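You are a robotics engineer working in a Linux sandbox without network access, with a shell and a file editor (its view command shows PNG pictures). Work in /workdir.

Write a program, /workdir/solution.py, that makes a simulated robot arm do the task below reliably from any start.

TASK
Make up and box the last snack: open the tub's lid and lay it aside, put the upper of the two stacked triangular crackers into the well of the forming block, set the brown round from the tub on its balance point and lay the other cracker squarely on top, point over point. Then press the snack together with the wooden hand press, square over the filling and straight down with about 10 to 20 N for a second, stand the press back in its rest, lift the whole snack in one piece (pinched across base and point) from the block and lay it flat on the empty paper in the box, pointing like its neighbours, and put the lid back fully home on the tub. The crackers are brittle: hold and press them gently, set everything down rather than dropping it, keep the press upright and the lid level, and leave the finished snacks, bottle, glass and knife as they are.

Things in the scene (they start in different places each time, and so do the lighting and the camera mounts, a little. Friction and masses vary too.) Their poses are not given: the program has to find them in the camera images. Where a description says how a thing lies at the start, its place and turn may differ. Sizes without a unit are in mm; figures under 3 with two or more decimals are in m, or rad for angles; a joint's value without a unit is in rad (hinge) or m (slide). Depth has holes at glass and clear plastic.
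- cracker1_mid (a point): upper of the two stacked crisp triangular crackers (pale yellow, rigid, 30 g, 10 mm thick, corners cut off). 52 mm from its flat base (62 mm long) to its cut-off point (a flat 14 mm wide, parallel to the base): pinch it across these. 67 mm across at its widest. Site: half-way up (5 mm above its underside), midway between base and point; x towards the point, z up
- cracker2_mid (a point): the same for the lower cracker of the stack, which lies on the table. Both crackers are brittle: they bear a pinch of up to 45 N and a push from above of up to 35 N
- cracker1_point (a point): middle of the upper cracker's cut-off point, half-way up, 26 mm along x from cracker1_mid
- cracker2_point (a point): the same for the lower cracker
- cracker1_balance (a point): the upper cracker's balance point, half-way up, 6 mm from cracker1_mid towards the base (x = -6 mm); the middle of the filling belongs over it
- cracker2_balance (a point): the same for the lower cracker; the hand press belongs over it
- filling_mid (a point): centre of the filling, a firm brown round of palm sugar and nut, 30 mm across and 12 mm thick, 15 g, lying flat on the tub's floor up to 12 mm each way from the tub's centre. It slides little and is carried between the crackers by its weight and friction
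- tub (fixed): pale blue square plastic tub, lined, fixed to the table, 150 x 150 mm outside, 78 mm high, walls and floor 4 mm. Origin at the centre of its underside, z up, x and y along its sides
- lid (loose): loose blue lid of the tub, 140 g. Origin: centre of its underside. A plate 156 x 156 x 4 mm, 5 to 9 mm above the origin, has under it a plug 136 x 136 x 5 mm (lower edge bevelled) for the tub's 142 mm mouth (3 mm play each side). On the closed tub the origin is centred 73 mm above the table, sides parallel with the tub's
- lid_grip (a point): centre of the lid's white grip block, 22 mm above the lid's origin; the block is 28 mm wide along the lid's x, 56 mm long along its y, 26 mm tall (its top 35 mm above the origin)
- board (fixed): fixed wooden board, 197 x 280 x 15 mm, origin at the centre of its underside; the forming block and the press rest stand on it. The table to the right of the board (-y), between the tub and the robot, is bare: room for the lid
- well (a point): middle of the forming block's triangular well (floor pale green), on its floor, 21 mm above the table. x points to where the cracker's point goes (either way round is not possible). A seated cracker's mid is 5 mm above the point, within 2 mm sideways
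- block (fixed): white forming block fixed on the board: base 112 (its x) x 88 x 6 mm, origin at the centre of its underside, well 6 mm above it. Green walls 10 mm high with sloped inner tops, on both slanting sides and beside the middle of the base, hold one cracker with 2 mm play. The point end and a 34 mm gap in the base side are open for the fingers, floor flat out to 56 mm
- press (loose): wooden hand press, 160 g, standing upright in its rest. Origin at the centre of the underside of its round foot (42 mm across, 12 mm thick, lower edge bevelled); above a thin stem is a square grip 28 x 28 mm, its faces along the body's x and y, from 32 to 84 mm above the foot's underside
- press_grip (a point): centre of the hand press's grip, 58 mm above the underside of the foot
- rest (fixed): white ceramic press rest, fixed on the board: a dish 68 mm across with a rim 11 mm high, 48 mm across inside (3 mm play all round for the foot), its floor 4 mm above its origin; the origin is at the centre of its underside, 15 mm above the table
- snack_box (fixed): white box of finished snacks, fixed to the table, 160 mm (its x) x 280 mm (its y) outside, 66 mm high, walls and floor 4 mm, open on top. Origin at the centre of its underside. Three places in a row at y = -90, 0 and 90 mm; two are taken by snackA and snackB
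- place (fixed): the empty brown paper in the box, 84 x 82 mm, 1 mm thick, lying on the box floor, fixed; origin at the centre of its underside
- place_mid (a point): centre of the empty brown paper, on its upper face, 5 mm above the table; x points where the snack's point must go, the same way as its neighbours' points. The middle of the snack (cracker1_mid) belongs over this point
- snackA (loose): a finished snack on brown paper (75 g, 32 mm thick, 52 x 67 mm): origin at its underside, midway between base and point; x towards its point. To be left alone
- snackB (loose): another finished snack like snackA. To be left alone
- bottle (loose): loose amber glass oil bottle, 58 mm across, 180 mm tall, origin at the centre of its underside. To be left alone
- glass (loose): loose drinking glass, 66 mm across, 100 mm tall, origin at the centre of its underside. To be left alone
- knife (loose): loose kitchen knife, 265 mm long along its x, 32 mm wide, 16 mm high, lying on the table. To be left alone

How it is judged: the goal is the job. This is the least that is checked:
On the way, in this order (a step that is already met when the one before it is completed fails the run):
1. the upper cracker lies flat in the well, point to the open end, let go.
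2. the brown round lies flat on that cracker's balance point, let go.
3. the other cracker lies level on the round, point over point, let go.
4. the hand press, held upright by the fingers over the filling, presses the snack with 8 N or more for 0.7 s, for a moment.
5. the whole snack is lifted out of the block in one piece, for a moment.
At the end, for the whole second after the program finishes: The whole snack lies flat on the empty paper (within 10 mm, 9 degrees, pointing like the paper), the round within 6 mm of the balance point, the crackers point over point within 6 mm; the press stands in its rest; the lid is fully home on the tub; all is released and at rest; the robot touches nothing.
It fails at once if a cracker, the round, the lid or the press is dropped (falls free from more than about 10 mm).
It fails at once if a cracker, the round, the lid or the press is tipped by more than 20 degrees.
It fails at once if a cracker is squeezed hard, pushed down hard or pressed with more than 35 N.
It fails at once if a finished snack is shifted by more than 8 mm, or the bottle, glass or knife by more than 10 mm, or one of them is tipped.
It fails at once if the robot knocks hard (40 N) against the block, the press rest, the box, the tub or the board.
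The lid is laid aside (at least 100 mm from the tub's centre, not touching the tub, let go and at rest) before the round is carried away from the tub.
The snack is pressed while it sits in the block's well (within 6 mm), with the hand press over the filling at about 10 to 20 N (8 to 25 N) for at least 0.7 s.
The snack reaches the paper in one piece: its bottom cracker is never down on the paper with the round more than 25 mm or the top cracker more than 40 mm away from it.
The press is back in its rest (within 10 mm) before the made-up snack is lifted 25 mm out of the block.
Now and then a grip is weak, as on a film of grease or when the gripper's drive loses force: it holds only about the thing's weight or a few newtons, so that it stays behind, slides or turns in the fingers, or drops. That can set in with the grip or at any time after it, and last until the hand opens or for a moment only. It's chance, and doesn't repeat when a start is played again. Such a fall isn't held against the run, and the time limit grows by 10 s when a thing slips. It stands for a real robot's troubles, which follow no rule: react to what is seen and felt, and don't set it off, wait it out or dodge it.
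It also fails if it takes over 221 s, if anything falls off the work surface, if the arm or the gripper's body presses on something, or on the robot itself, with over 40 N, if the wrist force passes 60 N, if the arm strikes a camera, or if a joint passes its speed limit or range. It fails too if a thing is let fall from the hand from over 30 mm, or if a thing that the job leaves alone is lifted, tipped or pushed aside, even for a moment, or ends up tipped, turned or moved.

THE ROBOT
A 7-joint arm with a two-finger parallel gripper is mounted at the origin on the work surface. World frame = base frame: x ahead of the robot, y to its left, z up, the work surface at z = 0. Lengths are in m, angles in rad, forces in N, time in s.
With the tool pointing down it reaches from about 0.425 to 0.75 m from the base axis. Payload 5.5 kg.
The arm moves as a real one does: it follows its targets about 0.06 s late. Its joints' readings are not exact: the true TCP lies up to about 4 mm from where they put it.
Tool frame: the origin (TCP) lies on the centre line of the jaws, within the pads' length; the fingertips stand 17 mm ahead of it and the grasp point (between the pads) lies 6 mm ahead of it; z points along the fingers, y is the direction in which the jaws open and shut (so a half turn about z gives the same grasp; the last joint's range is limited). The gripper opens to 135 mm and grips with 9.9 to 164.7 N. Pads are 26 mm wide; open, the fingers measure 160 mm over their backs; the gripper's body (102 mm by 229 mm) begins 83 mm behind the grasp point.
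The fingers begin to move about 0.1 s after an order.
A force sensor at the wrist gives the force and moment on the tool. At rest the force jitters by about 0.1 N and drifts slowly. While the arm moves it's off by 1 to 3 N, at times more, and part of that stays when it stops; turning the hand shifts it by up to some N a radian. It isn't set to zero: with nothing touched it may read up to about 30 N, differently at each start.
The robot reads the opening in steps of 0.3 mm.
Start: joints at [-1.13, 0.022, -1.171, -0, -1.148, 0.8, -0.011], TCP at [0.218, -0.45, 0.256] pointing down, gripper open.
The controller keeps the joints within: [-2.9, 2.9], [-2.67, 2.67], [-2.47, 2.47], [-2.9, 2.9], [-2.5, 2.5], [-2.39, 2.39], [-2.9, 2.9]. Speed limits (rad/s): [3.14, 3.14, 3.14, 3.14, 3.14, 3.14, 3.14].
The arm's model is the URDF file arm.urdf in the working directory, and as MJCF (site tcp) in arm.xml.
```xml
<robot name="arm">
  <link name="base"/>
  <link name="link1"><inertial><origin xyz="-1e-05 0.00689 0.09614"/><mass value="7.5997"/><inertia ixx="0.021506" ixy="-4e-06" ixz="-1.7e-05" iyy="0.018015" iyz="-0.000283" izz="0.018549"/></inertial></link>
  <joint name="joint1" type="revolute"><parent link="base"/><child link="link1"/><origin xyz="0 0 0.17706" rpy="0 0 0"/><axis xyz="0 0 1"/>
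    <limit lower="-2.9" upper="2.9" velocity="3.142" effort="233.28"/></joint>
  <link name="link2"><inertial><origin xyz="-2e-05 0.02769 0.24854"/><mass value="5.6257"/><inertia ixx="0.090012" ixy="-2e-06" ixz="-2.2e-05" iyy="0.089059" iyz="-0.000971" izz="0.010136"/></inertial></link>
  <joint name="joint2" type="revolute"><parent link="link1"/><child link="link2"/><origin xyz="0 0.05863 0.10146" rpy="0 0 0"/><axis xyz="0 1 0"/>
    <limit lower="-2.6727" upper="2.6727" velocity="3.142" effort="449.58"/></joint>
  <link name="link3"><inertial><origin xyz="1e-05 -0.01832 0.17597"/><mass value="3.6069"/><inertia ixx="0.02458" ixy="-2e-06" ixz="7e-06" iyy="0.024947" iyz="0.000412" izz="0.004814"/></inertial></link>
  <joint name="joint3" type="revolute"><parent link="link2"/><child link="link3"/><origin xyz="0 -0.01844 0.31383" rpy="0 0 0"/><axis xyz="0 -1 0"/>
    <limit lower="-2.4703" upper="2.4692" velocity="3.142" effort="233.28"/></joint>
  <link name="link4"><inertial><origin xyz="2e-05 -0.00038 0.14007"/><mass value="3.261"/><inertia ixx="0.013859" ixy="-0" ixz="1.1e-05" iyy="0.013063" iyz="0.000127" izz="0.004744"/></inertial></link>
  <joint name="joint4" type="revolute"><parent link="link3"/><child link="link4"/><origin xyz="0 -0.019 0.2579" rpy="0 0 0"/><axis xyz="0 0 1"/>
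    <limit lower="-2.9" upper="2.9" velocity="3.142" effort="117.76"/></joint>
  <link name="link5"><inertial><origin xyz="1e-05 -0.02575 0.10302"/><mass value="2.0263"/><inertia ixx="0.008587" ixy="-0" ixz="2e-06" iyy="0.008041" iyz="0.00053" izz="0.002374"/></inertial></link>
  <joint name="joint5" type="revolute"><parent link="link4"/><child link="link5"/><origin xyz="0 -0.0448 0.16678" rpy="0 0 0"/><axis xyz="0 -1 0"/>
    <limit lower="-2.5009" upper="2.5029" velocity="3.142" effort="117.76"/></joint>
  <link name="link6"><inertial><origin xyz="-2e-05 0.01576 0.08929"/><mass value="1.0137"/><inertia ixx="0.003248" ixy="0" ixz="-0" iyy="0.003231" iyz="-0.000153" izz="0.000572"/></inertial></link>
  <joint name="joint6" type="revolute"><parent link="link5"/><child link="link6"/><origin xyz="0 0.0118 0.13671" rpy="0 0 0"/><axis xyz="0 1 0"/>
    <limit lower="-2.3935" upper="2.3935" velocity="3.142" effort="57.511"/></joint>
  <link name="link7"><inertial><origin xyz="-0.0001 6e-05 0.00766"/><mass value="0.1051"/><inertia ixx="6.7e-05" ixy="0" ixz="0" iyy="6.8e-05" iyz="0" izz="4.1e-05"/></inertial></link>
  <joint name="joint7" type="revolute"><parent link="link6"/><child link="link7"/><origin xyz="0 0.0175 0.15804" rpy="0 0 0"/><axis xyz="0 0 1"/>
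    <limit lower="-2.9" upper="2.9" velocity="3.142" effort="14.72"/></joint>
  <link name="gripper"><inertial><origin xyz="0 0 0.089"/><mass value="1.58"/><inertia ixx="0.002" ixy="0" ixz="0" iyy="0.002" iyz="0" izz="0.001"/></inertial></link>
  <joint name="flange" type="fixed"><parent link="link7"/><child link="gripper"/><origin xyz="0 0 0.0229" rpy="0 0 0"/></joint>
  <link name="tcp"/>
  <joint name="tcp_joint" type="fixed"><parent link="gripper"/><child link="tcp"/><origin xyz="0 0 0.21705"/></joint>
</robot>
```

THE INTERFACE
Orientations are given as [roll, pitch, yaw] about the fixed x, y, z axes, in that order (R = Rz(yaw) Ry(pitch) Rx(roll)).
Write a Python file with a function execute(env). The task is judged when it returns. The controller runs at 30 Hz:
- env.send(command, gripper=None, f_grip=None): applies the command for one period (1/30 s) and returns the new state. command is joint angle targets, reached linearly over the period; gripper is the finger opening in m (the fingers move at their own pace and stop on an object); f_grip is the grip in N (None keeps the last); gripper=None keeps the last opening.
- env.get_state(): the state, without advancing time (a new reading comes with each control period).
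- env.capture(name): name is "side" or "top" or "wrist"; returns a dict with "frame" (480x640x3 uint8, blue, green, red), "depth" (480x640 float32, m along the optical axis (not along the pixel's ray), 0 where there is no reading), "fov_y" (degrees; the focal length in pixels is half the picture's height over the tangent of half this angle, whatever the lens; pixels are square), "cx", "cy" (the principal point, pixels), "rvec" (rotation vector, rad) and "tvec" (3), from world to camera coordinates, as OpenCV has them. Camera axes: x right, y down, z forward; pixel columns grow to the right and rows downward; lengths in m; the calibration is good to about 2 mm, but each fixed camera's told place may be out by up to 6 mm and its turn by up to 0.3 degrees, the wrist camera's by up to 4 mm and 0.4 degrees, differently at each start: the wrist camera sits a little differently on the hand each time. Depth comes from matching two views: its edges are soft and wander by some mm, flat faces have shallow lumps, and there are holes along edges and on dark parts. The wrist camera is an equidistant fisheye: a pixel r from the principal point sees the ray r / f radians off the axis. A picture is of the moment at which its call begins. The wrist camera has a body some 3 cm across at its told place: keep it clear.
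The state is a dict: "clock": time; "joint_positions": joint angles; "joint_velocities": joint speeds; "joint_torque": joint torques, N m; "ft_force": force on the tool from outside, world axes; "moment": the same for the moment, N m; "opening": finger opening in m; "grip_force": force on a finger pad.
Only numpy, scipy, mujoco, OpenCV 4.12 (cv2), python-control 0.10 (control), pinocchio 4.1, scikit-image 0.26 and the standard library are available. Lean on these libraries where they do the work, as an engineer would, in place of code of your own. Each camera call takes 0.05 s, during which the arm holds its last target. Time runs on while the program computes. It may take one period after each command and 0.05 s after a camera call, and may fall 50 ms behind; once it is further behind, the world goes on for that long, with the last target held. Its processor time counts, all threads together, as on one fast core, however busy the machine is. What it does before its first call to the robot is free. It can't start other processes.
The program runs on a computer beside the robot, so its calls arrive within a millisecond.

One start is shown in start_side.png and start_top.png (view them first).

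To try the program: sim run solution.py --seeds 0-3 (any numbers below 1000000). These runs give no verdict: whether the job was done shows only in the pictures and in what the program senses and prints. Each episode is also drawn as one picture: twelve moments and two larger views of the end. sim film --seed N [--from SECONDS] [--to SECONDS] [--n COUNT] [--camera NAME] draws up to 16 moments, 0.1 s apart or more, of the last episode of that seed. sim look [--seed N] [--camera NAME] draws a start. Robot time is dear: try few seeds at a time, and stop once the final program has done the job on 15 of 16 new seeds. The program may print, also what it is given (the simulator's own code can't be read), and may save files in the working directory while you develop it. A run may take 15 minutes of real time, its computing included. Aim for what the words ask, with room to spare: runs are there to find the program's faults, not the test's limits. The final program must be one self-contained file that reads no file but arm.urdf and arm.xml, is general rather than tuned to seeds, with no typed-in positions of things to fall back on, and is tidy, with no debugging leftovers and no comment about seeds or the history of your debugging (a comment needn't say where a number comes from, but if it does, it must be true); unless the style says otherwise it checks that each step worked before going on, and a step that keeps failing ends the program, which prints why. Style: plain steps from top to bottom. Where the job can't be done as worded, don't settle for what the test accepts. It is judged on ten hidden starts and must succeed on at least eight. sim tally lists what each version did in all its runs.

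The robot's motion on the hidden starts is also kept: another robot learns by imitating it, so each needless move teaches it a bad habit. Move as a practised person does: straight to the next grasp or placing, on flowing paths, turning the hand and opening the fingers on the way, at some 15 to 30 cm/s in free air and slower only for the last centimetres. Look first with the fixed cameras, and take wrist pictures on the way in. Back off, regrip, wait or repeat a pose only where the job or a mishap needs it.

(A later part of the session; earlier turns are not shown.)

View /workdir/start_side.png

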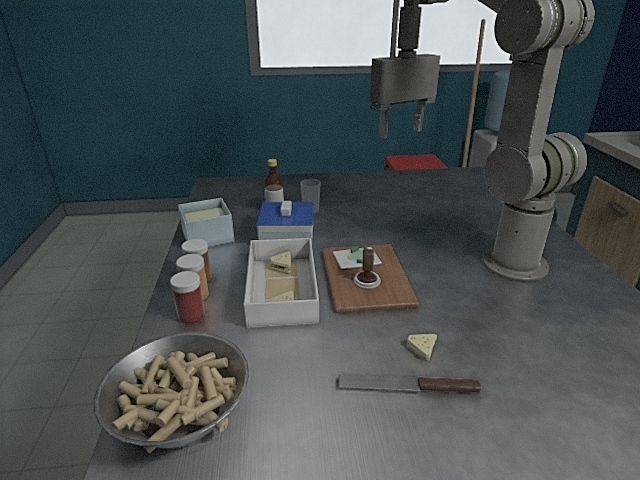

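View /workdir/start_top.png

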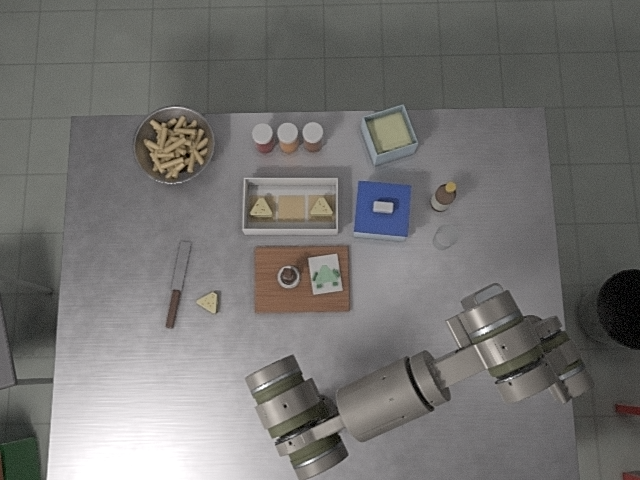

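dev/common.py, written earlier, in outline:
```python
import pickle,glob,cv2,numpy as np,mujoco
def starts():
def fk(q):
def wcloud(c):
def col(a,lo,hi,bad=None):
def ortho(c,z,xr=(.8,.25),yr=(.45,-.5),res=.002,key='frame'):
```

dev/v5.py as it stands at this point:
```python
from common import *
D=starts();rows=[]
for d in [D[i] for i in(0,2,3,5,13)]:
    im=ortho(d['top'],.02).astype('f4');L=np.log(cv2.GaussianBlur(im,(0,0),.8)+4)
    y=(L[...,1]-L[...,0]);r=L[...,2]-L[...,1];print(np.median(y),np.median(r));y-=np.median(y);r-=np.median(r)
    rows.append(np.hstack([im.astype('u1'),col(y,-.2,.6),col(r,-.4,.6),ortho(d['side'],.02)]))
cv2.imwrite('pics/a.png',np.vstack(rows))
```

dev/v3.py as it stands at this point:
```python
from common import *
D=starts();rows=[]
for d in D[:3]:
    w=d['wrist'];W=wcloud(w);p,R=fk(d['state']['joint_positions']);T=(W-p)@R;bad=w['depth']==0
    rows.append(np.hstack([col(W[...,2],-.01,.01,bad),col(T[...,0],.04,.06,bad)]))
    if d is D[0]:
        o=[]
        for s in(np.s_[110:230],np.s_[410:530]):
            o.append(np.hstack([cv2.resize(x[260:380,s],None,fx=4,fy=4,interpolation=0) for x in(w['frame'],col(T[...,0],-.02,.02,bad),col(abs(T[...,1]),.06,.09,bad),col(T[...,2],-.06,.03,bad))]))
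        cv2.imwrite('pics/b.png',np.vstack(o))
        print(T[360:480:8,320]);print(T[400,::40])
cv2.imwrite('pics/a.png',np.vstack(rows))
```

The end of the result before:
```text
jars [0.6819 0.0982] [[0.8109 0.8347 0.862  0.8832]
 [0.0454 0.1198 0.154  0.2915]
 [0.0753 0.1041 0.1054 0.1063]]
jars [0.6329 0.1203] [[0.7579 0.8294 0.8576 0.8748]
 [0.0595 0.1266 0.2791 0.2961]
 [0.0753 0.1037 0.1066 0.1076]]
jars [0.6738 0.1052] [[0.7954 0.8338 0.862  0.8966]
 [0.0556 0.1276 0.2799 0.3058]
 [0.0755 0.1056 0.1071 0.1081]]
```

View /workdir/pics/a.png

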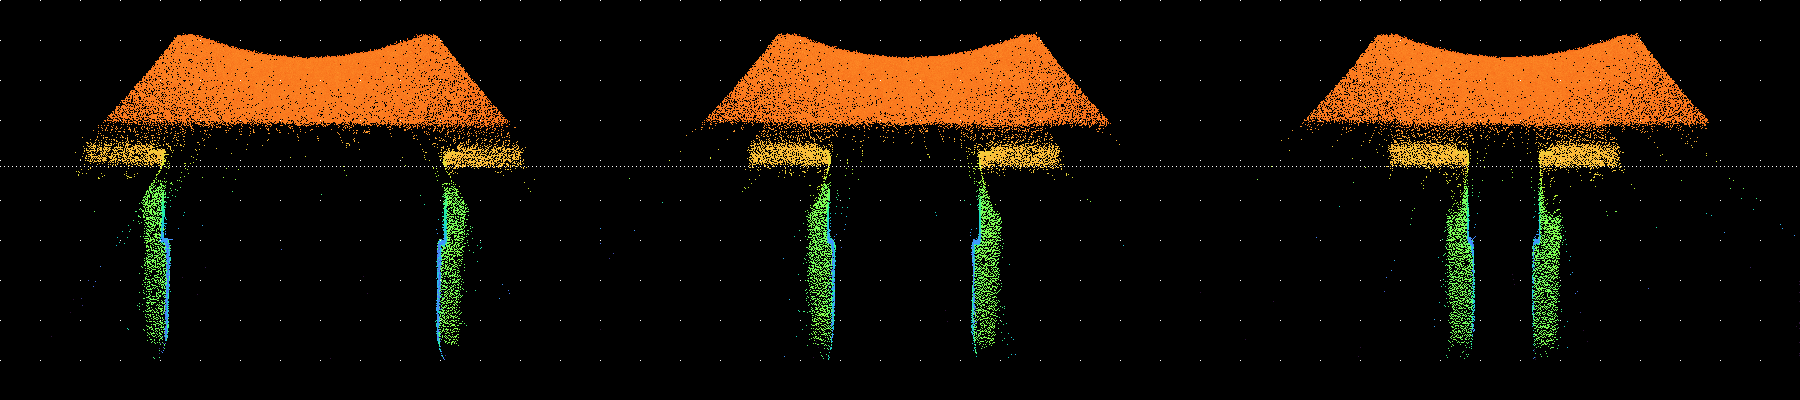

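```bash
cd /workdir; cat > solution.py <<'E'
"""Make up the last snack, press it and lay it in the box.

A pose is an array [x, y, z, yaw]. For the hand it is the point between the fingertips, with the
tool pointing down; for a thing it is the middle of its top face. Units are m, rad, N and s.
The job itself is make_snack(), at the end of the file.
"""
from collections import deque
from dataclasses import dataclass, replace
from types import SimpleNamespace
from typing import Callable

import cv2
import mujoco
import numpy as np
from scipy.optimize import least_squares

cv2.setNumThreads(1)

PERIOD = 1 / 30
FINGERTIP = 0.017            # ahead of the TCP
BODY_RISE = 0.094            # of the gripper's body above the fingertips
CAMERA_RISE = 0.175          # of the wrist camera's underside above the fingertips
FREE_SPEED, NEAR_SPEED, LOOK_SPEED, LAST_SPEED, TOUCH_SPEED = 0.26, 0.16, 0.08, 0.045, 0.006
TURN_SPEED = 1.5
TRIES = 4

LID_TOP, BLOCK_TOP, PRESS_TOP, PAPER_TOP = 0.082, 0.021, 0.103, 0.005    # above the table
TUB_TOP, TUB_FLOOR, BOX_TOP = 0.078, 0.004, 0.066
BALANCE = np.array([-0.006, 0.0])                                        # in a cracker's frame


class Failed(Exception):
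    """The job cannot go on."""


class Mishap(Exception):
    """A step went wrong and is worth another try."""


# ---------------------------------------------------------------------------------- geometry

def wrap(angle, period=2 * np.pi):
    return (angle + period / 2) % period - period / 2


def turned(xy, yaw):
    c, s = np.cos(yaw), np.sin(yaw)
    return np.asarray(xy) @ np.array([[c, s], [-s, c]])


def on(pose, xy):
    """World position of points given in the frame of a pose."""
    return pose[:2] + turned(xy, pose[3])


def at_height(pose, z):
    return np.array([pose[0], pose[1], z, pose[3]])


def raised(pose, dz):
    return at_height(pose, pose[2] + dz)


def apart(a, b):
    return np.linalg.norm(a[:2] - b[:2])


def with_z(xy, z):
    return np.concatenate([xy, np.broadcast_to(z, xy.shape[:-1])[..., None]], axis=-1)


def grid(low, high, step):
    """Points [row, column, xy] with x along the columns."""
    return np.dstack(np.meshgrid(np.arange(low[0], high[0] + step / 2, step),
                                 np.arange(low[1], high[1] + step / 2, step)))


def rectangle(length, width):
    return np.array([[1, 1], [-1, 1], [-1, -1], [1, -1]]) * [length / 2, width / 2]


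def circle(diameter):
    angles = np.linspace(0, 2 * np.pi, 24, endpoint=False)
    return np.c_[np.cos(angles), np.sin(angles)] * diameter / 2


def edge_points(polygons, spacing):
    """Points along anticlockwise polygons, and the outward normals there."""
    points, normals = [], []
    for corners in polygons:
        for a, b in zip(corners, np.roll(corners, -1, axis=0)):
            length = np.linalg.norm(b - a)
            count = max(1, int(length / spacing))
            points += [a + (b - a) * (i + 1) / (count + 1) for i in range(count)]
            normals += [turned(b - a, -np.pi / 2) / length] * count
    return np.array(points), np.array(normals)


TRIANGLE = np.array([[26, -7], [26, 7], [-21.7, 33.5], [-26, 31], [-26, -31], [-21.7, -33.5]]) / 1e3
BLOCK = rectangle(0.112, 0.088)
PAPER = rectangle(0.084, 0.082)
PLACES = np.array([[0, -0.09], [0, 0], [0, 0.09]])


@dataclass(frozen=True)
class Thing:
    """Something the robot moves: how it looks from above and how it is held."""
    name: str
    face: np.ndarray         # outline of the top face
    colour: Callable         # test on a Sample
    height: float            # from the underside to the top face
    symmetry: float          # turn after which it is the same again (0: any)
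    width: float             # between the pads, along its x
    gap: float               # opening for going round it
    grip: float
    tips: float              # height of the fingertips above the top face when held
    radius: float            # of the room it takes


CRACKER = Thing("cracker", TRIANGLE, lambda s: (s.yellow > 0.15) & (abs(s.red - 0.06) < 0.13),
                height=0.010, symmetry=2 * np.pi, width=0.052, gap=0.066, grip=16, tips=-0.0078,
                radius=0.042)
SNACK = replace(CRACKER, name="snack", height=0.032, grip=24, tips=-0.030)
ROUND = Thing("round", circle(0.030), lambda s: s.red > 0.17,
              height=0.012, symmetry=0, width=0.030, gap=0.048, grip=14, tips=-0.0095, radius=0.015)
PRESS = Thing("press", rectangle(0.028, 0.028), lambda s: s.red > 0.12,
              height=0.084, symmetry=np.pi / 2, width=0.028, gap=0.054, grip=60, tips=-0.036,
              radius=0.021)
LID = Thing("lid", rectangle(0.156, 0.156), lambda s: s.yellow < -0.3,
            height=0.009, symmetry=np.pi, width=0.028, gap=0.050, grip=45, tips=0.005, radius=0.078)


# ------------------------------------------------------------------------------------ pictures

class View:
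    """A colour and depth picture that is read at points of the world."""

    def __init__(self, shot, fisheye=False, shift=0.0):
        self.frame, self.fisheye = shot["frame"], fisheye
        self.depth = cv2.medianBlur(shot["depth"], 3)
        self.focal = self.frame.shape[0] / 2 / np.tan(np.radians(shot["fov_y"]) / 2)
        self.centre = shot["cx"], shot["cy"]
        self.rotation = cv2.Rodrigues(np.asarray(shot["rvec"], float))[0]
        self.origin = shift - self.rotation.T @ shot["tvec"]
        tints = np.diff(np.log(self.frame[::8, ::8].reshape(-1, 3) + 4.0))
        self.tint = np.median(tints[abs(tints).max(axis=1) < 0.1], axis=0)

    def _pixels(self, points):
        x, y, z = np.moveaxis(((points - self.origin) @ self.rotation.T).astype(np.float32), -1, 0)
        off_axis = np.hypot(x, y) + 1e-9
        scale = self.focal * (np.arctan2(off_axis, z) / off_axis if self.fisheye else 1 / z)
        return np.float32(x * scale + self.centre[0]), np.float32(y * scale + self.centre[1]), z

    def beyond(self, points):
        """How far behind the points the camera sees a surface; NaN without a reading."""
        u, v, z = self._pixels(points)
        depth = cv2.remap(self.depth, u, v, cv2.INTER_NEAREST)
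        return np.where(depth > 0, depth - z, np.nan)

    def sample(self, points, blur=0.8):
        """What is seen towards a 2-D array of points: the surface's place, and its colour as
        logarithmic ratios, which shadows do not change."""
        u, v, z = self._pixels(points)
        depth = cv2.remap(self.depth, u, v, cv2.INTER_NEAREST)
        xyz = self.origin + (points - self.origin) * np.where(depth > 0, depth / z, np.nan)[..., None]
        colour = cv2.remap(self.frame, u, v, cv2.INTER_LINEAR, borderMode=cv2.BORDER_REPLICATE)
        blue, green, red = cv2.split(np.log(cv2.GaussianBlur(np.float32(colour), (0, 0), blur) + 4))
        return SimpleNamespace(xyz=xyz, z=xyz[..., 2], light=green,
                               yellow=green - blue - self.tint[0], red=red - green - self.tint[1])


def wrist_mount_error(view, tips, axes, opening):
    """Shift of the wrist camera in the tool frame, from where it sees the open hand."""
    finger_front, body_front, body_edge = 0.0138, 0.035, -0.1129     # the hand's true shape

    def seen(x, y, z):
        sample = view.sample(tips + np.stack(np.broadcast_arrays(x, y, z), axis=-1) @ axes.T, blur=1.5)
        return (sample.xyz - tips) @ axes, sample

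    along = np.linspace(-0.040, -0.016, 25)[:, None]
    pads = [np.nanmedian(seen(np.linspace(-0.004, 0.004, 9), side * opening / 2, along)[0][..., 1])
            for side in (-1, 1)]
    fronts = [np.nanmedian(seen(finger_front, pad + side * np.linspace(0.005, 0.009, 9), along)[0][..., 0])
              for side, pad in zip((-1, 1), pads)]
    across = np.linspace(-0.03, 0.03, 61)
    face = np.nanmedian(seen(body_front, across, np.linspace(-0.135, -0.122, 14)[:, None])[0][..., 0])
    heights = body_edge + np.arange(-0.008, 0.008, 0.0001)
    sample = seen(face, across, heights[:, None])[1]
    change = sum(np.gradient(channel.mean(axis=1)) ** 2
                 for channel in (sample.light, 3 * sample.yellow, 3 * sample.red))
    error = np.array([finger_front - np.mean(fronts), -np.mean(pads), body_edge - heights[change.argmax()]])
    if not np.all(abs(error) < 0.007):
        raise Failed("the wrist camera does not see the hand where it should be")
    return error


def fit_edges(view, polygons, pose, reach, inside=None, side=0.0, level=0.004):
    """Move the pose until the polygons lie on edges of the picture; returns it and the share of
    the outline that was found. `inside` is a colour measure that is higher within the outline
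    (None: any edge counts). `side` is the height of side walls that have the top's colour."""
    points, normals = edge_points(polygons, spacing=0.003)
    pose, share = pose.copy(), 0.0
    for span in (reach, min(reach, 0.002)):
        arms, outward = turned(points, pose[3]), turned(normals, pose[3])
        edge = pose[:2] + arms
        facing = np.sum((view.origin[:2] - edge) * outward, axis=1) > 0
        steps = np.linspace(-span, span, 2 * int(span / 0.00025) + 1)
        lines = edge[:, None] + steps[:, None] * outward[:, None]
        sample = view.sample(with_z(lines, (pose[2] - side * facing)[:, None]), blur=1.0)
        if inside:
            strength = -np.gradient(inside(sample), steps, axis=1)
        else:
            strength = np.sqrt(sum(np.gradient(channel, steps, axis=1) ** 2
                                   for channel in (sample.light, 3 * sample.yellow, 3 * sample.red)))
        best = strength.argmax(axis=1)
        offset = steps[best]
        beside = edge[:, None] + (offset[:, None] + [-0.005, 0.003])[..., None] * outward[:, None]
        within, without = view.sample(with_z(beside, pose[2])).z.T - pose[2]
        good = ((strength.max(axis=1) > 15) & (best > 0) & (best < len(steps) - 1)
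                & (abs(within) < level) & ~(without > level))
        if good.sum() < 8:
            return pose, 0.0
        size = np.linalg.norm(points, axis=1).max()
        lever = (arms[:, 0] * outward[:, 1] - arms[:, 1] * outward[:, 0]) / size
        rows = np.vstack([np.c_[outward, lever][good], 0.3 * np.eye(3)])
        wanted = np.r_[offset[good], 0, 0, 0] * 1e3
        fit = least_squares(lambda x: rows @ x - wanted, np.zeros(3), lambda x: rows.copy(),
                            loss="cauchy" if span <= 0.002 else "soft_l1", f_scale=0.5, max_nfev=15)
        pose += [fit.x[0] / 1e3, fit.x[1] / 1e3, np.median(within[good]), fit.x[2] / 1e3 / size]
        share = np.sum(abs(fit.fun[:-3]) < max(1.0, level * 200)) / len(points)
    return pose, share


def find(view, thing, guess, reach=0.025):
    """Look for the thing's top face within `reach` of the guess. Returns its pose and tilt, or None."""
    half = np.linalg.norm(thing.face, axis=1).max() + reach
    step = max(0.001, half / 90)
    sample = view.sample(with_z(grid(guess[:2] - half, guess[:2] + half, step), guess[2]))
    known = np.float32(np.isfinite(sample.z))
    smooth = (cv2.GaussianBlur(np.float32(np.nan_to_num(sample.z)), (0, 0), 1.2)
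              / (cv2.GaussianBlur(known, (0, 0), 1.2) + 1e-6))
    coloured = thing.colour(sample) & (known > 0) & (abs(smooth - guess[2]) < min(reach, 0.05))
    flat = coloured & (np.hypot(*np.gradient(smooth, step)) < 0.5)
    count, labels, stats, _ = cv2.connectedComponentsWithStats(
        cv2.morphologyEx(np.uint8(flat), cv2.MORPH_OPEN, np.ones((3, 3))), connectivity=4)
    area = cv2.contourArea(np.float32(thing.face))
    faces = [labels == i for i in range(1, count) if 0.3 < stats[i, cv2.CC_STAT_AREA] * step ** 2 / area < 1.5]
    if not faces:
        return None
    face = min(faces, key=lambda f: np.linalg.norm(sample.xyz[f].mean(axis=0) - guess[:3]))
    core = sample.xyz[cv2.erode(np.uint8(face), np.ones((3, 3))) > 0]
    if len(core) < 10:
        return None
    middle = core.mean(axis=0)
    slope = np.linalg.lstsq(core[:, :2] - middle[:2], core[:, 2] - middle[2], rcond=None)[0]
    off_plane = sample.z - middle[2] - (sample.xyz[..., :2] - middle[:2]) @ slope
    near = cv2.dilate(np.uint8(face), np.ones((7, 7))) > 0
    hull = cv2.convexHull(np.float32(sample.xyz[coloured & near & (abs(off_plane) < 0.002)][:, :2] * 1e3))
    moments = cv2.moments(hull)
    if not 0.6 < moments["m00"] / 1e6 / area < 1.4:
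        return None
    centre = np.array([moments["m10"], moments["m01"]]) / moments["m00"] / 1e3
    pose = np.r_[centre, middle[2] + (centre - middle[:2]) @ slope, guess[3]]

    if thing.face is TRIANGLE:
        # The third moment gives the three corners; the point is the one cut off shortest.
        corners = np.arange(3) * 2 * np.pi / 3 + np.arctan2(3 * moments["mu21"] - moments["mu03"],
                                                            moments["mu30"] - 3 * moments["mu12"]) / 3
        extent = ((hull[:, 0] / 1e3 - centre) @ [np.cos(corners), np.sin(corners)]).max(axis=0)
        pose[3] = wrap(corners[extent.argmin()])
        pose[:2] = on(pose, -BALANCE)
        pose = at_height(fit_edges(view, [TRIANGLE], pose, 0.002)[0], pose[2])
    elif thing.symmetry:
        middle_mm, _, degrees = cv2.minAreaRect(hull)
        pose[3] += wrap(np.radians(degrees) - pose[3], np.pi / 2)
        if thing is LID:
            pose = fit_edges(view, [LID.face], pose, 0.02, lambda s: -s.yellow, side=0.004)[0]
    return SimpleNamespace(pose=pose, tilt=np.arctan(np.linalg.norm(slope)))


# ------------------------------------------------------------------- the table seen from afar

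def match(view, z, measure, layers, yaws, centre, half, step, allowed=None):
    """Pose at which a pattern best fits a measure (0 to 1) of the picture, on the plane at height z.
    `layers` are (polygon, value), painted one over the other."""
    radius = int(max(np.linalg.norm(polygon, axis=1).max() for polygon, _ in layers) / step) + 1
    xy = grid(centre - half - radius * step, centre + half + radius * step, step)
    image = np.float32(np.clip(np.nan_to_num(measure(view.sample(with_z(xy, z), blur=0.5))), 0, 1))
    xy = xy[radius:-radius, radius:-radius]
    penalty = 0 if allowed is None else np.where(allowed(xy), 0, np.inf)
    found = []
    for yaw in yaws:
        pattern = np.zeros((2 * radius + 1,) * 2, np.float32)
        weight = pattern.copy()
        for polygon, value in layers:
            corners = np.int32(np.round((turned(polygon, yaw) / step + radius) * 16))
            cv2.fillConvexPoly(pattern, corners, value, shift=4)
            cv2.fillConvexPoly(weight, corners, 1.0, shift=4)
        cost = cv2.matchTemplate(image, pattern, cv2.TM_SQDIFF, mask=weight) / weight.sum() + penalty
        found.append((cost.min(), np.r_[xy.reshape(-1, 2)[cost.argmin()], z, yaw]))
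    return min(found, key=lambda item: item[0])


def survey(top, side):
    """First poses of everything the job needs, from the fixed cameras."""
    def locate(name, z, measure, layers, period, centre, half, turn=0.0, fine=0.002, allowed=None):
        yaws = turn + np.arange(-period / 2, period / 2, np.radians(15))
        pose = match(top, z, measure, layers, yaws, centre, half, 0.006, allowed)[1]
        cost, pose = match(top, z, measure, layers, pose[3] + np.radians(np.arange(-10, 11, 2.5)),
                           pose[:2], 0.008, fine)
        if cost > 0.15:
            raise Failed(f"the {name} is not to be seen")
        return pose

    def heights(pose, xy):
        return np.nanmean(top.sample(with_z(on(pose, xy), pose[2])).z)

    def wood(s):
        return (s.red - 0.05) / 0.2

    def yellow(s):
        return (s.yellow - 0.06) / 0.15 * (s.red < 0.2)

    reach = np.array([0.5, 0.0]), np.array([0.27, 0.55])
    lid = locate("lid", LID_TOP, lambda s: (-s.yellow - 0.1) / 0.3,
                 [(rectangle(0.18, 0.18), 0), (LID.face, 1), (rectangle(0.028, 0.056), 0)], np.pi, *reach)
    lid = at_height(fit_edges(top, [LID.face], lid, 0.008, lambda s: -s.yellow, level=0.04)[0], LID_TOP)

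    board = locate("board", 0.015, wood, [(rectangle(0.215, 0.3), 0), (rectangle(0.197, 0.28), 1)],
                   np.pi, *reach, fine=0.004) if False else match(
        top, 0.015, wood, [(rectangle(0.215, 0.3), 0), (rectangle(0.197, 0.28), 1)],
        np.radians(np.arange(-90, 90, 15)), *reach, 0.008)[1]
    on_board = board[:2], 0.11
    block = locate("forming block", BLOCK_TOP, lambda s: (s.red + 0.15) / 0.4,
                   [(rectangle(0.124, 0.1), 1), (BLOCK, 0.37), (TRIANGLE * 1.1, 0)], 2 * np.pi, *on_board)
    block = at_height(fit_edges(top, [BLOCK], block, 0.006, lambda s: -s.red, level=0.04)[0], BLOCK_TOP)
    _, rest = match(top, 0.026, wood, [(circle(0.082), 1), (circle(0.068), 0), (circle(0.046), 0.8)],
                    [0.0], *on_board, 0.002, lambda xy: np.linalg.norm(xy - block[:2], axis=-1) > 0.07)

    box = locate("box", PAPER_TOP, yellow,
                 [(rectangle(0.12, 0.28), 0)] + [(PAPER + place, 1) for place in PLACES], np.pi, *reach)
    box = at_height(fit_edges(top, [PAPER + place for place in PLACES], box, 0.004, lambda s: s.yellow,
                              level=0.02)[0], PAPER_TOP)
    spot = grid((-0.012, -0.012), (0.012, 0.012), 0.003)
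    empty, *taken = sorted(PLACES, key=lambda place: heights(box, spot + place))
    paper = np.r_[on(box, empty), box[2:]]
    flanks = np.concatenate([spot * 0.6 + place + [0, y] for place in taken for y in (-0.022, 0.022)])
    snack_tops = raised(box, SNACK.height)
    if heights(snack_tops, flanks + [0.018, 0]) > heights(snack_tops, flanks - [0.018, 0]):
        paper[3] = wrap(paper[3] + np.pi)

    def on_open_table(xy):
        return np.all([np.any(abs(turned(xy - pose[:2], -pose[3])) > half, axis=-1)
                       for pose, half in ((box, (0.1, 0.16)), (board, (0.1, 0.14)))], axis=0)

    stack = locate("stack of crackers", 0.017, lambda s: yellow(s) * ~(s.z > 0.045),
                   [(circle(0.1), 0), (TRIANGLE * 1.05 - BALANCE, 1)], 2 * np.pi / 3, *reach,
                   allowed=on_open_table)
    guesses = [at_height(stack + [0, 0, 0, k * 2 * np.pi / 3], 2 * CRACKER.height) for k in (-1, 0, 1)]
    cuts = [sum(np.mean(np.clip(yellow(view.sample(with_z(on(pose, spot * [0.2, 0.15] + [0.036, 0]), z))), 0, 1))
                for view, z in ((top, 0.015), (side, 0.015))) for pose in guesses]
    stack = guesses[int(np.argmin(cuts))]
    stack[:2] = on(stack, -BALANCE)
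    return SimpleNamespace(lid=lid, board=board, block=block, press=at_height(rest, PRESS_TOP), box=box,
                           paper=paper, stack=stack, cuts=cuts)


class Relief:
    """How high things stand on the table. Whatever no camera can see through counts as solid,
    which takes in the glass and the bottle."""
    LOW, HIGH, STEP = np.array([0.0, -0.7]), np.array([0.95, 0.7]), 0.006

    def __init__(self, views):
        self.xy = grid(self.LOW, self.HIGH, self.STEP)
        self.heights = np.zeros(self.xy.shape[:2], np.float32)
        solid = np.ones(self.heights.shape, bool)
        for z in np.arange(0.015, 0.2, 0.015):
            for view in views:
                solid &= ~(view.beyond(with_z(self.xy, z)) > 0.008)
            self.heights[solid] = z + 0.012
        self.heights = cv2.morphologyEx(self.heights, cv2.MORPH_OPEN, np.ones((2, 2)))

    def paint(self, pose, polygon, height):
        cv2.fillConvexPoly(self.heights, np.int32(np.round((on(pose, polygon) - self.LOW) / self.STEP)), height)

    def highest(self, pose, low, high):
        """Greatest height under a rectangle given in the frame of the pose."""
        cells = np.float32((on(pose, grid(low, high, self.STEP)) - self.LOW) / self.STEP)
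        return float(cv2.remap(self.heights, cells, None, cv2.INTER_NEAREST).max())

    def hand_floor(self, pose):
        """Fingertip height at which the gripper's body and the camera would touch something."""
        return max(self.highest(pose, (-0.063, -0.127), (0.063, 0.127)) - BODY_RISE,
                   self.highest(pose, (0.063, -0.03), (0.125, 0.035)) - CAMERA_RISE)

    def room_for_lid(self, tub):
        """The nearest bare place for the lid on the robot's side of the tub."""
        taken = self.heights > 0
        size = 2 * int(0.12 / self.STEP) + 1
        best = None
        for turn in (0.0, -0.25, 0.25, -0.5, 0.5):
            shape = np.zeros((size, size), np.uint8)
            cv2.fillConvexPoly(shape, np.int32(np.round(turned(LID.face, tub[3] + turn) / self.STEP)) + size // 2, 1)
            room = cv2.distanceTransform(1 - cv2.dilate(np.uint8(taken), shape), cv2.DIST_L2, 3) * self.STEP
            out = np.linalg.norm(self.xy, axis=-1)
            cost = (np.linalg.norm(self.xy - tub[:2], axis=-1) + 0.1 * abs(turn)
                    + 10 * np.maximum(0.028 - room, 0) + 0.5 * np.maximum(0.425 - out, 0))
            cost[(room < 0.012) | (out < 0.32) | (self.xy[..., 0] > tub[0])] = np.inf
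            for cell in np.argsort(cost, axis=None)[:400:4]:
                pose = np.r_[self.xy.reshape(-1, 2)[cell], LID.height, tub[3] + turn]
                if cost.flat[cell] >= (best[0] if best else np.inf):
                    break
                if self.highest(pose, (-0.127, -0.063), (0.127, 0.063)) < BODY_RISE + 0.02:
                    best = cost.flat[cell], pose
        if best is None:
            raise Failed("there is no room to lay the lid aside")
        return best[1]


# ----------------------------------------------------------------------------------- the arm

class Arm:
    """Moves the hand. An aim runs along straight legs and the hand follows its moving average,
    so one leg flows into the next and the hand stops only when told to settle."""
    SMOOTHING = np.convolve(np.ones(8) / 8, np.ones(5) / 5)
    WRIST_LIMIT = 2.86

    def __init__(self, env):
        self.env = env
        self.model = mujoco.MjModel.from_xml_path("arm.xml")
        self.data = mujoco.MjData(self.model)
        self.state = env.get_state()
        self.joints = np.array(self.state["joint_positions"])
        self.aim = self.pose()
        self.aims = deque([self.aim] * len(self.SMOOTHING), maxlen=len(self.SMOOTHING))
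        self.pushes = deque([self.state["ft_force"][2]] * 10, maxlen=10)
        self.gap = self.grip = self.held_width = None
        self.mount_error = np.zeros(3)

    def frame(self, joints=None):
        """Position of the fingertips and the tool's axes."""
        self.data.qpos[:] = self.state["joint_positions"] if joints is None else joints
        mujoco.mj_kinematics(self.model, self.data)
        axes = self.data.site("tcp").xmat.reshape(3, 3).copy()
        return self.data.site("tcp").xpos + FINGERTIP * axes[:, 2], axes

    def pose(self):
        """Where the hand is. Its yaw counts on past a half turn, as the last joint does."""
        tips, axes = self.frame()
        joints = self.state["joint_positions"]
        wound = np.pi + joints[0] - joints[6]
        return np.r_[tips, wound + wrap(np.arctan2(axes[1, 0], axes[0, 0]) - wound)]

    def can_turn_to(self, pose):
        return abs(np.pi + np.arctan2(pose[1], pose[0]) - pose[3]) < self.WRIST_LIMIT - 0.03

    def _solve(self, pose):
        """Joint angles for a pose. Joint 4 stays straight and joint 6 unfolds with the reach."""
        c, s = np.cos(pose[3]), np.sin(pose[3])
        wanted = np.array([[c, s, 0], [s, -c, 0], [0, 0, -1]])
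        out = np.clip((np.hypot(*pose[:2]) - 0.5) / 0.3, 0, 1)
        joints, free = self.joints.copy(), [0, 1, 2, 4, 6]
        joints[3], joints[5] = 0, 0.8 + 0.65 * out * out * (3 - 2 * out)
        jacobian = np.zeros((6, 7))
        for _ in range(10):
            tips, axes = self.frame(joints)
            error = np.r_[pose[:3] - tips, np.cross(axes.T, wanted.T).sum(axis=0) / 2]
            if abs(error).max() < 1e-5:
                return joints
            mujoco.mj_comPos(self.model, self.data)
            mujoco.mj_jac(self.model, self.data, jacobian[:3], jacobian[3:], tips, self.model.site_bodyid[0])
            joints[free] += np.linalg.lstsq(jacobian[:, free], error, rcond=None)[0]
        raise Failed("the place is out of reach")

    def step(self, aim=None):
        """One control period."""
        if aim is not None:
            self.aim = aim
        self.aims.append(self.aim)
        self.joints = self._solve(self.SMOOTHING @ np.array(self.aims))
        self.state = self.env.send(np.clip(self.joints, -self.WRIST_LIMIT, self.WRIST_LIMIT), self.gap, self.grip)
        self.pushes.append(self.state["ft_force"][2])
        if self.held_width and self.state["opening"] < self.held_width - 0.004:
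            self.held_width = None
            raise Mishap("it slipped out of the fingers")

    def leg(self, pose, speed):
        time = max(np.linalg.norm(pose[:3] - self.aim[:3]) / speed, abs(pose[3] - self.aim[3]) / TURN_SPEED)
        return np.linspace(self.aim, pose, max(1, round(time / PERIOD)) + 1)[1:]

    def go(self, pose, speed):
        for aim in self.leg(pose, speed):
            self.step(aim)

    def settle(self, periods=len(SMOOTHING)):
        for _ in range(periods):
            self.step()

    def jump(self, pose):
        """Take the pose as the target at once, past the smoothing."""
        self.aims.extend([pose] * len(self.aims))
        self.step(pose)

    def lower(self, pose, beyond=0.003):
        """Go down to the pose, gently for the last bit, and stop on touching something.
        Returns the force reading from before the touch."""
        legs = ((0.012, NEAR_SPEED), (0.0022, LAST_SPEED), (-beyond, TOUCH_SPEED))
        for above, speed in legs:
            for aim in self.leg(at_height(pose, min(pose[2] + above, self.aim[2])), speed):
                self.step(aim)
                free = np.median(list(self.pushes)[:7])
                if self.pushes[-1] - free > (2.5 if self.pose()[2] < pose[2] + 0.002 else 7):
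                    self.jump(at_height(self.SMOOTHING @ np.array(self.aims), self.pose()[2]))
                    return free
        self.jump(self.SMOOTHING @ np.array(self.aims))
        return np.median(self.pushes)

    def close(self, thing):
        """Close on the thing while the hand comes to rest."""
        self.settle(len(self.SMOOTHING) - 3)
        self.gap, self.grip = thing.width - 0.015, thing.grip
        openings = deque(maxlen=3)
        for _ in range(40):
            self.step()
            openings.append(self.state["opening"])
            if len(openings) == 3 and np.ptp(openings) < 0.0005 and openings[-1] < thing.gap - 0.004:
                break
        if abs(openings[-1] - thing.width) > 0.004:
            raise Mishap(f"the fingers closed to {openings[-1] * 1e3:.0f} mm")
        self.held_width = openings[-1]

    def open(self, gap):
        self.gap, self.held_width = gap, None
        for _ in range(30):
            if self.state["opening"] > gap - 0.004:
                break
            self.step()

    def look(self):
        return View(self.env.capture("wrist"), fisheye=True, shift=self.frame()[1] @ self.mount_error)


# ---------------------------------------------------------------------- picking and placing

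class Robot:
    """Finds, carries and sets down things, and checks the outcome."""

    def __init__(self, env):
        self.arm = arm = Arm(env)
        top, side = View(env.capture("top")), View(env.capture("side"))
        wrist = arm.look()
        arm.mount_error = wrist_mount_error(wrist, *arm.frame(), arm.state["opening"])
        self.scene = survey(top, side)
        self.relief = Relief([top, side, wrist])
        self.held = None         # the thing in the hand
        self.in_hand = None      # its pose in the hand's frame

    def say(self, text):
        print(f"{self.arm.state['clock']:5.1f} s  {text}")

    def travel(self, goal, gap=None):
        """Up, across and down to above the goal, on a string drawn taut over what stands between."""
        arm, start = self.arm, self.arm.aim
        size = self.held.radius if self.held else 0.015
        half = np.array([size, max(size, max(arm.gap or 0, gap or 0) / 2 + 0.013)]) + 0.012
        hang = self.held.height + self.held.tips if self.held else 0.0
        path = np.linspace(start, goal, int(apart(start, goal) / 0.012) + 2)
        needed = [max(self.relief.highest(p, -half, half) + max(hang, 0) + 0.022,
                      self.relief.hand_floor(p) + 0.01) for p in path]
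        needed[0] = max(needed[0], start[2] + (0.03 if start[2] < needed[0] else 0))
        needed[-1] = max(needed[-1], goal[2])
        path[:, 2] = needed
        arm.go(path[0], NEAR_SPEED if needed[0] - start[2] < 0.05 else 0.21)
        arm.gap = gap or arm.gap
        i = 0
        while i < len(path) - 1:
            i += 1 + int(np.argmax((path[i + 1:, 2] - path[i, 2]) / np.arange(1, len(path) - i)
                                   + 1e-9 * np.arange(len(path) - i - 1)))
            arm.go(path[i], FREE_SPEED)

    def come_in(self, pose, above, gap=None):
        """Travel to above the hand's pose and take a wrist picture on the way down."""
        self.travel(raised(pose, above + 0.018), gap)
        self.arm.go(raised(pose, above + 0.018), NEAR_SPEED)
        self.arm.go(raised(pose, above), LOOK_SPEED)
        return self.arm.look()

    def grasp_for(self, thing, pose, goal):
        """The hand's pose for gripping, turned as little as the wrist and the neighbours allow."""
        spacing = min(thing.symmetry, np.pi) or np.pi / 12
        options = []
        for yaw in (pose[3] + np.pi / 2) % spacing + np.arange(-spacing, 2.5 * np.pi, spacing):
            hand = np.r_[pose[:2], pose[2] + thing.tips, yaw]
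            turn = wrap(goal[3] - pose[3], thing.symmetry) if thing.symmetry > np.pi / 2 else 0
            if self.arm.can_turn_to(hand) and self.arm.can_turn_to(np.r_[goal[:3], yaw + turn]):
                crowded = max(self.relief.hand_floor(hand) - hand[2], 0)
                options.append((abs(yaw - self.arm.aim[3]) + 30 * crowded, hand))
        if not options:
            raise Failed(f"the wrist cannot turn far enough for the {thing.name}")
        return min(options, key=lambda option: option[0])[1]

    def note_in_hand(self, pose):
        hand = self.arm.pose()
        self.in_hand = np.r_[turned(pose[:2] - hand[:2], -hand[3]), pose[2:] - hand[2:]]

    def held_pose(self):
        hand = self.arm.pose()
        return np.r_[on(hand, self.in_hand[:2]), hand[2:] + self.in_hand[2:]]

    def hand_for(self, goal):
        """The hand's pose that puts the held thing at the goal."""
        yaw = self.arm.aim[3]
        if self.held.symmetry > np.pi / 2:
            yaw += wrap(goal[3] - self.in_hand[3] - yaw, self.held.symmetry)
        hand = np.r_[goal[:2], goal[2] - self.in_hand[2], yaw]
        if not self.arm.can_turn_to(hand):
            hand[3] += np.sign(np.pi - yaw) * (self.held.symmetry or np.pi / 4)
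        hand[:2] -= turned(self.in_hand[:2], hand[3])
        return hand

    def pick(self, thing, guess, goal):
        """Take the thing from about the guessed pose; returns the pose it had."""
        arm = self.arm
        view = self.come_in(self.grasp_for(thing, guess, goal), max(-thing.tips, 0) + 0.04 + 0.02 * (thing is LID), thing.gap)
        seen = find(view, thing, guess)
        if seen is None:
            raise Mishap("it is not where it was expected")
        hand = self.grasp_for(thing, seen.pose, goal)
        arm.go(at_height(hand, seen.pose[2] + (0.034 if thing is LID else 0.008)), NEAR_SPEED)
        arm.go(raised(hand, 0.008), LOOK_SPEED)
        arm.go(hand, LAST_SPEED)
        arm.close(thing)
        self.held = thing
        self.note_in_hand(seen.pose)
        self.in_hand[1] = 0
        self.say(f"DBG pick {thing.name} guess {guess.round(4)} seen {seen.pose.round(4)} tilt {seen.tilt:.3f} err {(arm.pose()-hand).round(4)} w {arm.held_width:.4f}")
        return seen.pose

    def bring(self, goal, refine=None):
        """Carry the held thing to the goal and lower it until it touches. On the way in, a picture
        shows how it sits in the fingers and, through `refine`, where exactly the goal is."""
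        thing = self.held
        view = self.come_in(self.hand_for(goal), 0.03)
        expected = self.held_pose()
        seen = find(view, thing, expected)
        if seen is None:
            raise Mishap("it is not in the fingers")
        self.note_in_hand(seen.pose)
        old = goal
        if refine:
            goal = refine(view)
        hand = self.hand_for(goal)
        free = self.arm.lower(hand)
        self.say(f"DBG bring {thing.name} inhand change {(seen.pose-expected).round(4)} tilt {seen.tilt:.3f} goal change {(goal-old).round(4)} err {(self.arm.pose()-hand).round(4)}")
        return goal, free

    def let_go(self, goal):
        """Open the fingers and return the pose the thing is seen in."""
        thing, self.held = self.held, None
        self.arm.open(thing.gap)
        seen = find(self.arm.look(), thing, goal)
        if seen is None:
            raise Mishap("it is not to be seen where it was set down")
        self.say(f"DBG placed {thing.name} {(seen.pose-goal).round(4)} tilt {seen.tilt:.3f}")
        return seen.pose

    def move(self, thing, guess, goal, refine=None):
        start = self.pick(thing, guess, goal)
        goal, _ = self.bring(goal, refine)
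        return start, self.let_go(goal)

    def push(self, free, force=15.0, seconds=1.1):
        arm = self.arm
        pose, held = arm.aim.copy(), 0
        for _ in range(90):
            now = arm.pushes[-1] - free
            held = held + 1 if 11 < now < 19 else 0
            if held * PERIOD >= seconds:
                return
            pose = raised(pose, np.clip((now - force) * 8e-6, -0.00012, 0.0002))
            arm.jump(pose)
        raise Mishap("the force did not build up")


def make_snack(robot):
    scene, relief, arm = robot.scene, robot.relief, robot.arm
    relief.paint(scene.box, rectangle(0.17, 0.29), BOX_TOP)
    relief.paint(scene.board, rectangle(0.205, 0.29), BLOCK_TOP + 0.01)
    relief.paint(scene.press, circle(0.05), PRESS_TOP)
    aside = relief.room_for_lid(scene.lid)

    tub = robot.pick(LID, scene.lid, aside)
    relief.paint(tub, rectangle(0.17, 0.17), TUB_TOP)
    robot.bring(aside)
    lid = robot.let_go(aside)
    relief.paint(lid, rectangle(0.16, 0.16), LID.height)
    relief.paint(lid, rectangle(0.04, 0.07), 0.035)

    bias = (tub - scene.lid) * [1, 1, 0, 0]
    block = scene.block + bias

    def seat(view):
        block[:], share = fit_edges(view, [BLOCK], block, 0.008, lambda s: -s.red, side=0.006)
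        print('DBG block share', share)
        return raised(block, CRACKER.height)

    stack, lower = robot.move(CRACKER, scene.stack + bias, raised(block, CRACKER.height), seat)
    bias = (block - scene.block) * [1, 1, 0, 0]

    balance = np.r_[on(lower, BALANCE), lower[2] + ROUND.height, lower[3]]
    _, filling = robot.move(ROUND, at_height(tub, TUB_FLOOR + ROUND.height), balance)
    relief.paint(lower, circle(0.08), filling[2])

    _, snack = robot.move(CRACKER, raised(stack, -CRACKER.height), at_height(lower, filling[2] + CRACKER.height))
    relief.paint(snack, circle(0.08), snack[2])

    over = np.r_[filling[:2], snack[2] + PRESS.height, snack[3]]
    rest = robot.pick(PRESS, scene.press + bias, over)
    relief.paint(rest, circle(0.07), 0.026)
    _, free = robot.bring(over)
    robot.push(free)
    robot.bring(rest)
    robot.let_go(rest)
    relief.paint(rest, circle(0.05), PRESS_TOP)

    paper = scene.paper + bias

    def lay(view):
        pose, share = fit_edges(view, [PAPER], paper, 0.006, lambda s: s.yellow)
        print('DBG paper share', share)
        return raised(pose, SNACK.height)

    robot.move(SNACK, snack, raised(paper, SNACK.height), lay)
    robot.move(LID, lid, tub)
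    arm.go(raised(arm.aim, 0.06), NEAR_SPEED)
    arm.settle()


def execute(env):
    try:
        make_snack(Robot(env))
    except (Failed, Mishap) as reason:
        print(f"Stopped: {reason}.")
E
cat > dev/t1.py <<'E'
import sys,time;sys.path.insert(0,'/workdir')
from common import *
import solution as S
ims=[]
for d in starts():
    t=time.process_time()
    top,side,wr=S.View(d['top']),S.View(d['side']),S.View(d['wrist'],True)
    p,R=fk(d['state']['joint_positions'])
    e=S.wrist_mount_error(wr,p+.017*R[:,2],R,.135)
    try: sc=S.survey(top,side)
    except S.Failed as x: print(x);continue
    t1=time.process_time()
    rel=S.Relief([top,side,wr]);rel.paint(sc.board,S.rectangle(.205,.29),.031);t2=time.process_time()
    try: a=rel.room_for_lid(sc.lid)
    except S.Failed as x: print(x);a=sc.lid
    print((e*1e3).round(1),np.round(sc.cuts,2),np.degrees(sc.stack[3]).round(),a,round(np.hypot(*a[:2]),3),np.round([t1-t,t2-t1,time.process_time()-t2],2))
    im=ortho(d['top'],.02,(.85,.1),(.5,-.6),.0025)
    X,Y=np.meshgrid(np.arange(.85,.1,-.0025),np.arange(.5,-.6,-.0025),indexing='ij')
    h=cv2.remap(rel.heights,((X-rel.LOW[0])/rel.STEP).astype('f4'),((Y-rel.LOW[1])/rel.STEP).astype('f4'),0)
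    hm=col(h,0,.2)
    for pose,poly in((sc.lid,S.LID.face),(a,S.LID.face),(sc.block,S.BLOCK),(sc.block,S.TRIANGLE),(sc.press,S.circle(.068)),(sc.paper,S.TRIANGLE),(sc.stack,S.TRIANGLE),(sc.board,S.rectangle(.197,.28))):
        w=S.on(pose,poly);px=np.int32(np.c_[(.5-w[:,1])/.0025,(.85-w[:,0])/.0025].round())
        for i in(im,hm):cv2.polylines(i,[px],True,(0,0,255) if i is im else (255,255,255),1)
    ims.append(np.hstack([im,hm]))
while len(ims)%2: ims.append(ims[0]*0)
rows=[np.hstack(ims[i:i+2]) for i in range(0,len(ims),2)]
cv2.imwrite('pics/a.png',np.vstack(rows[:4]));cv2.imwrite('pics/b.png',np.vstack(rows[4:8]))
E
python dev/t1.py
```

```text
[-0.9 -0.7  2.9] [0.57 0.8  0.21] 165.0 [ 0.402  -0.25    0.009  -0.0731] 0.473 [1.18 0.09 0.03]
[ 2.2 -0.9  0.8] [0.4  0.21 0.48] 15.0 [ 0.342  -0.382   0.009   0.1135] 0.513 [1.06 0.09 0.03]
[ 1.8 -1.3  1.9] [0.52 0.06 1.13] -35.0 [ 0.348  -0.262   0.009   0.0525] 0.436 [1.08 0.09 0.03]
[1.5 2.8 1.4] [0.25 0.83 0.14] 97.0 [ 0.378  -0.406   0.009   0.1908] 0.555 [1.1  0.09 0.03]
[-1.  -0.5 -2.5] [0.79 0.31 0.28] 127.0 [ 0.438 -0.244  0.009 -0.156] 0.501 [1.11 0.1  0.04]
[-3.1 -1.4 -1.2] [0.43 0.33 0.16] 135.0 [ 0.402 -0.244  0.009 -0.178] 0.47 [1.14 0.09 0.03]
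[-0.4 -2.1  1.6] [0.37 0.22 0.48] 15.0 [ 0.45   -0.244   0.009   0.1936] 0.512 [1.12 0.1  0.03]
[0.6 1.3 1.6] [0.78 0.01 0.95] -13.0 [ 0.426  -0.292   0.009  -0.0902] 0.516 [1.08 0.1  0.03]
[-0.7 -1.6  4. ] [0.29 0.35 0.64] -95.0 [ 0.396  -0.328   0.009  -0.0127] 0.514 [1.13 0.09 0.03]
[-0.3  0.4  1.9] [0.45 0.12 0.51] 7.0 [ 0.33   -0.268   0.009  -0.1772] 0.425 [1.02 0.08 0.03]
[ 2.1  2.3 -0.8] [0.11 0.43 0.48] -85.0 [ 0.354  -0.298   0.009   0.1789] 0.463 [1.02 0.09 0.03]
[ 2.5 -1.6 -0.4] [0.25 0.85 0.26] -105.0 [ 0.312  -0.286   0.009   0.0092] 0.423 [1.07 0.09 0.03]
[-0.5 -2.5  2.3] [0.87 0.01 0.86] -15.0 [ 0.372  -0.298   0.009   0.0245] 0.477 [1.11 0.09 0.03]
[-2.1  0.4  3.5] [1.03 0.11 0.69] -15.0 [ 0.348  -0.274   0.009   0.1531] 0.443 [1.1  0.09 0.03]
[ 1.1 -1.2  1.7] [0.65 0.96 0.13] 125.0 [ 0.414  -0.274   0.009  -0.0323] 0.496 [1.08 0.09 0.03]
[-0.6  3.6  3.3] [0.48 0.23 0.26] 20.0 [ 0.408  -0.31    0.009   0.1896] 0.512 [1.09 0.1  0.03]
```

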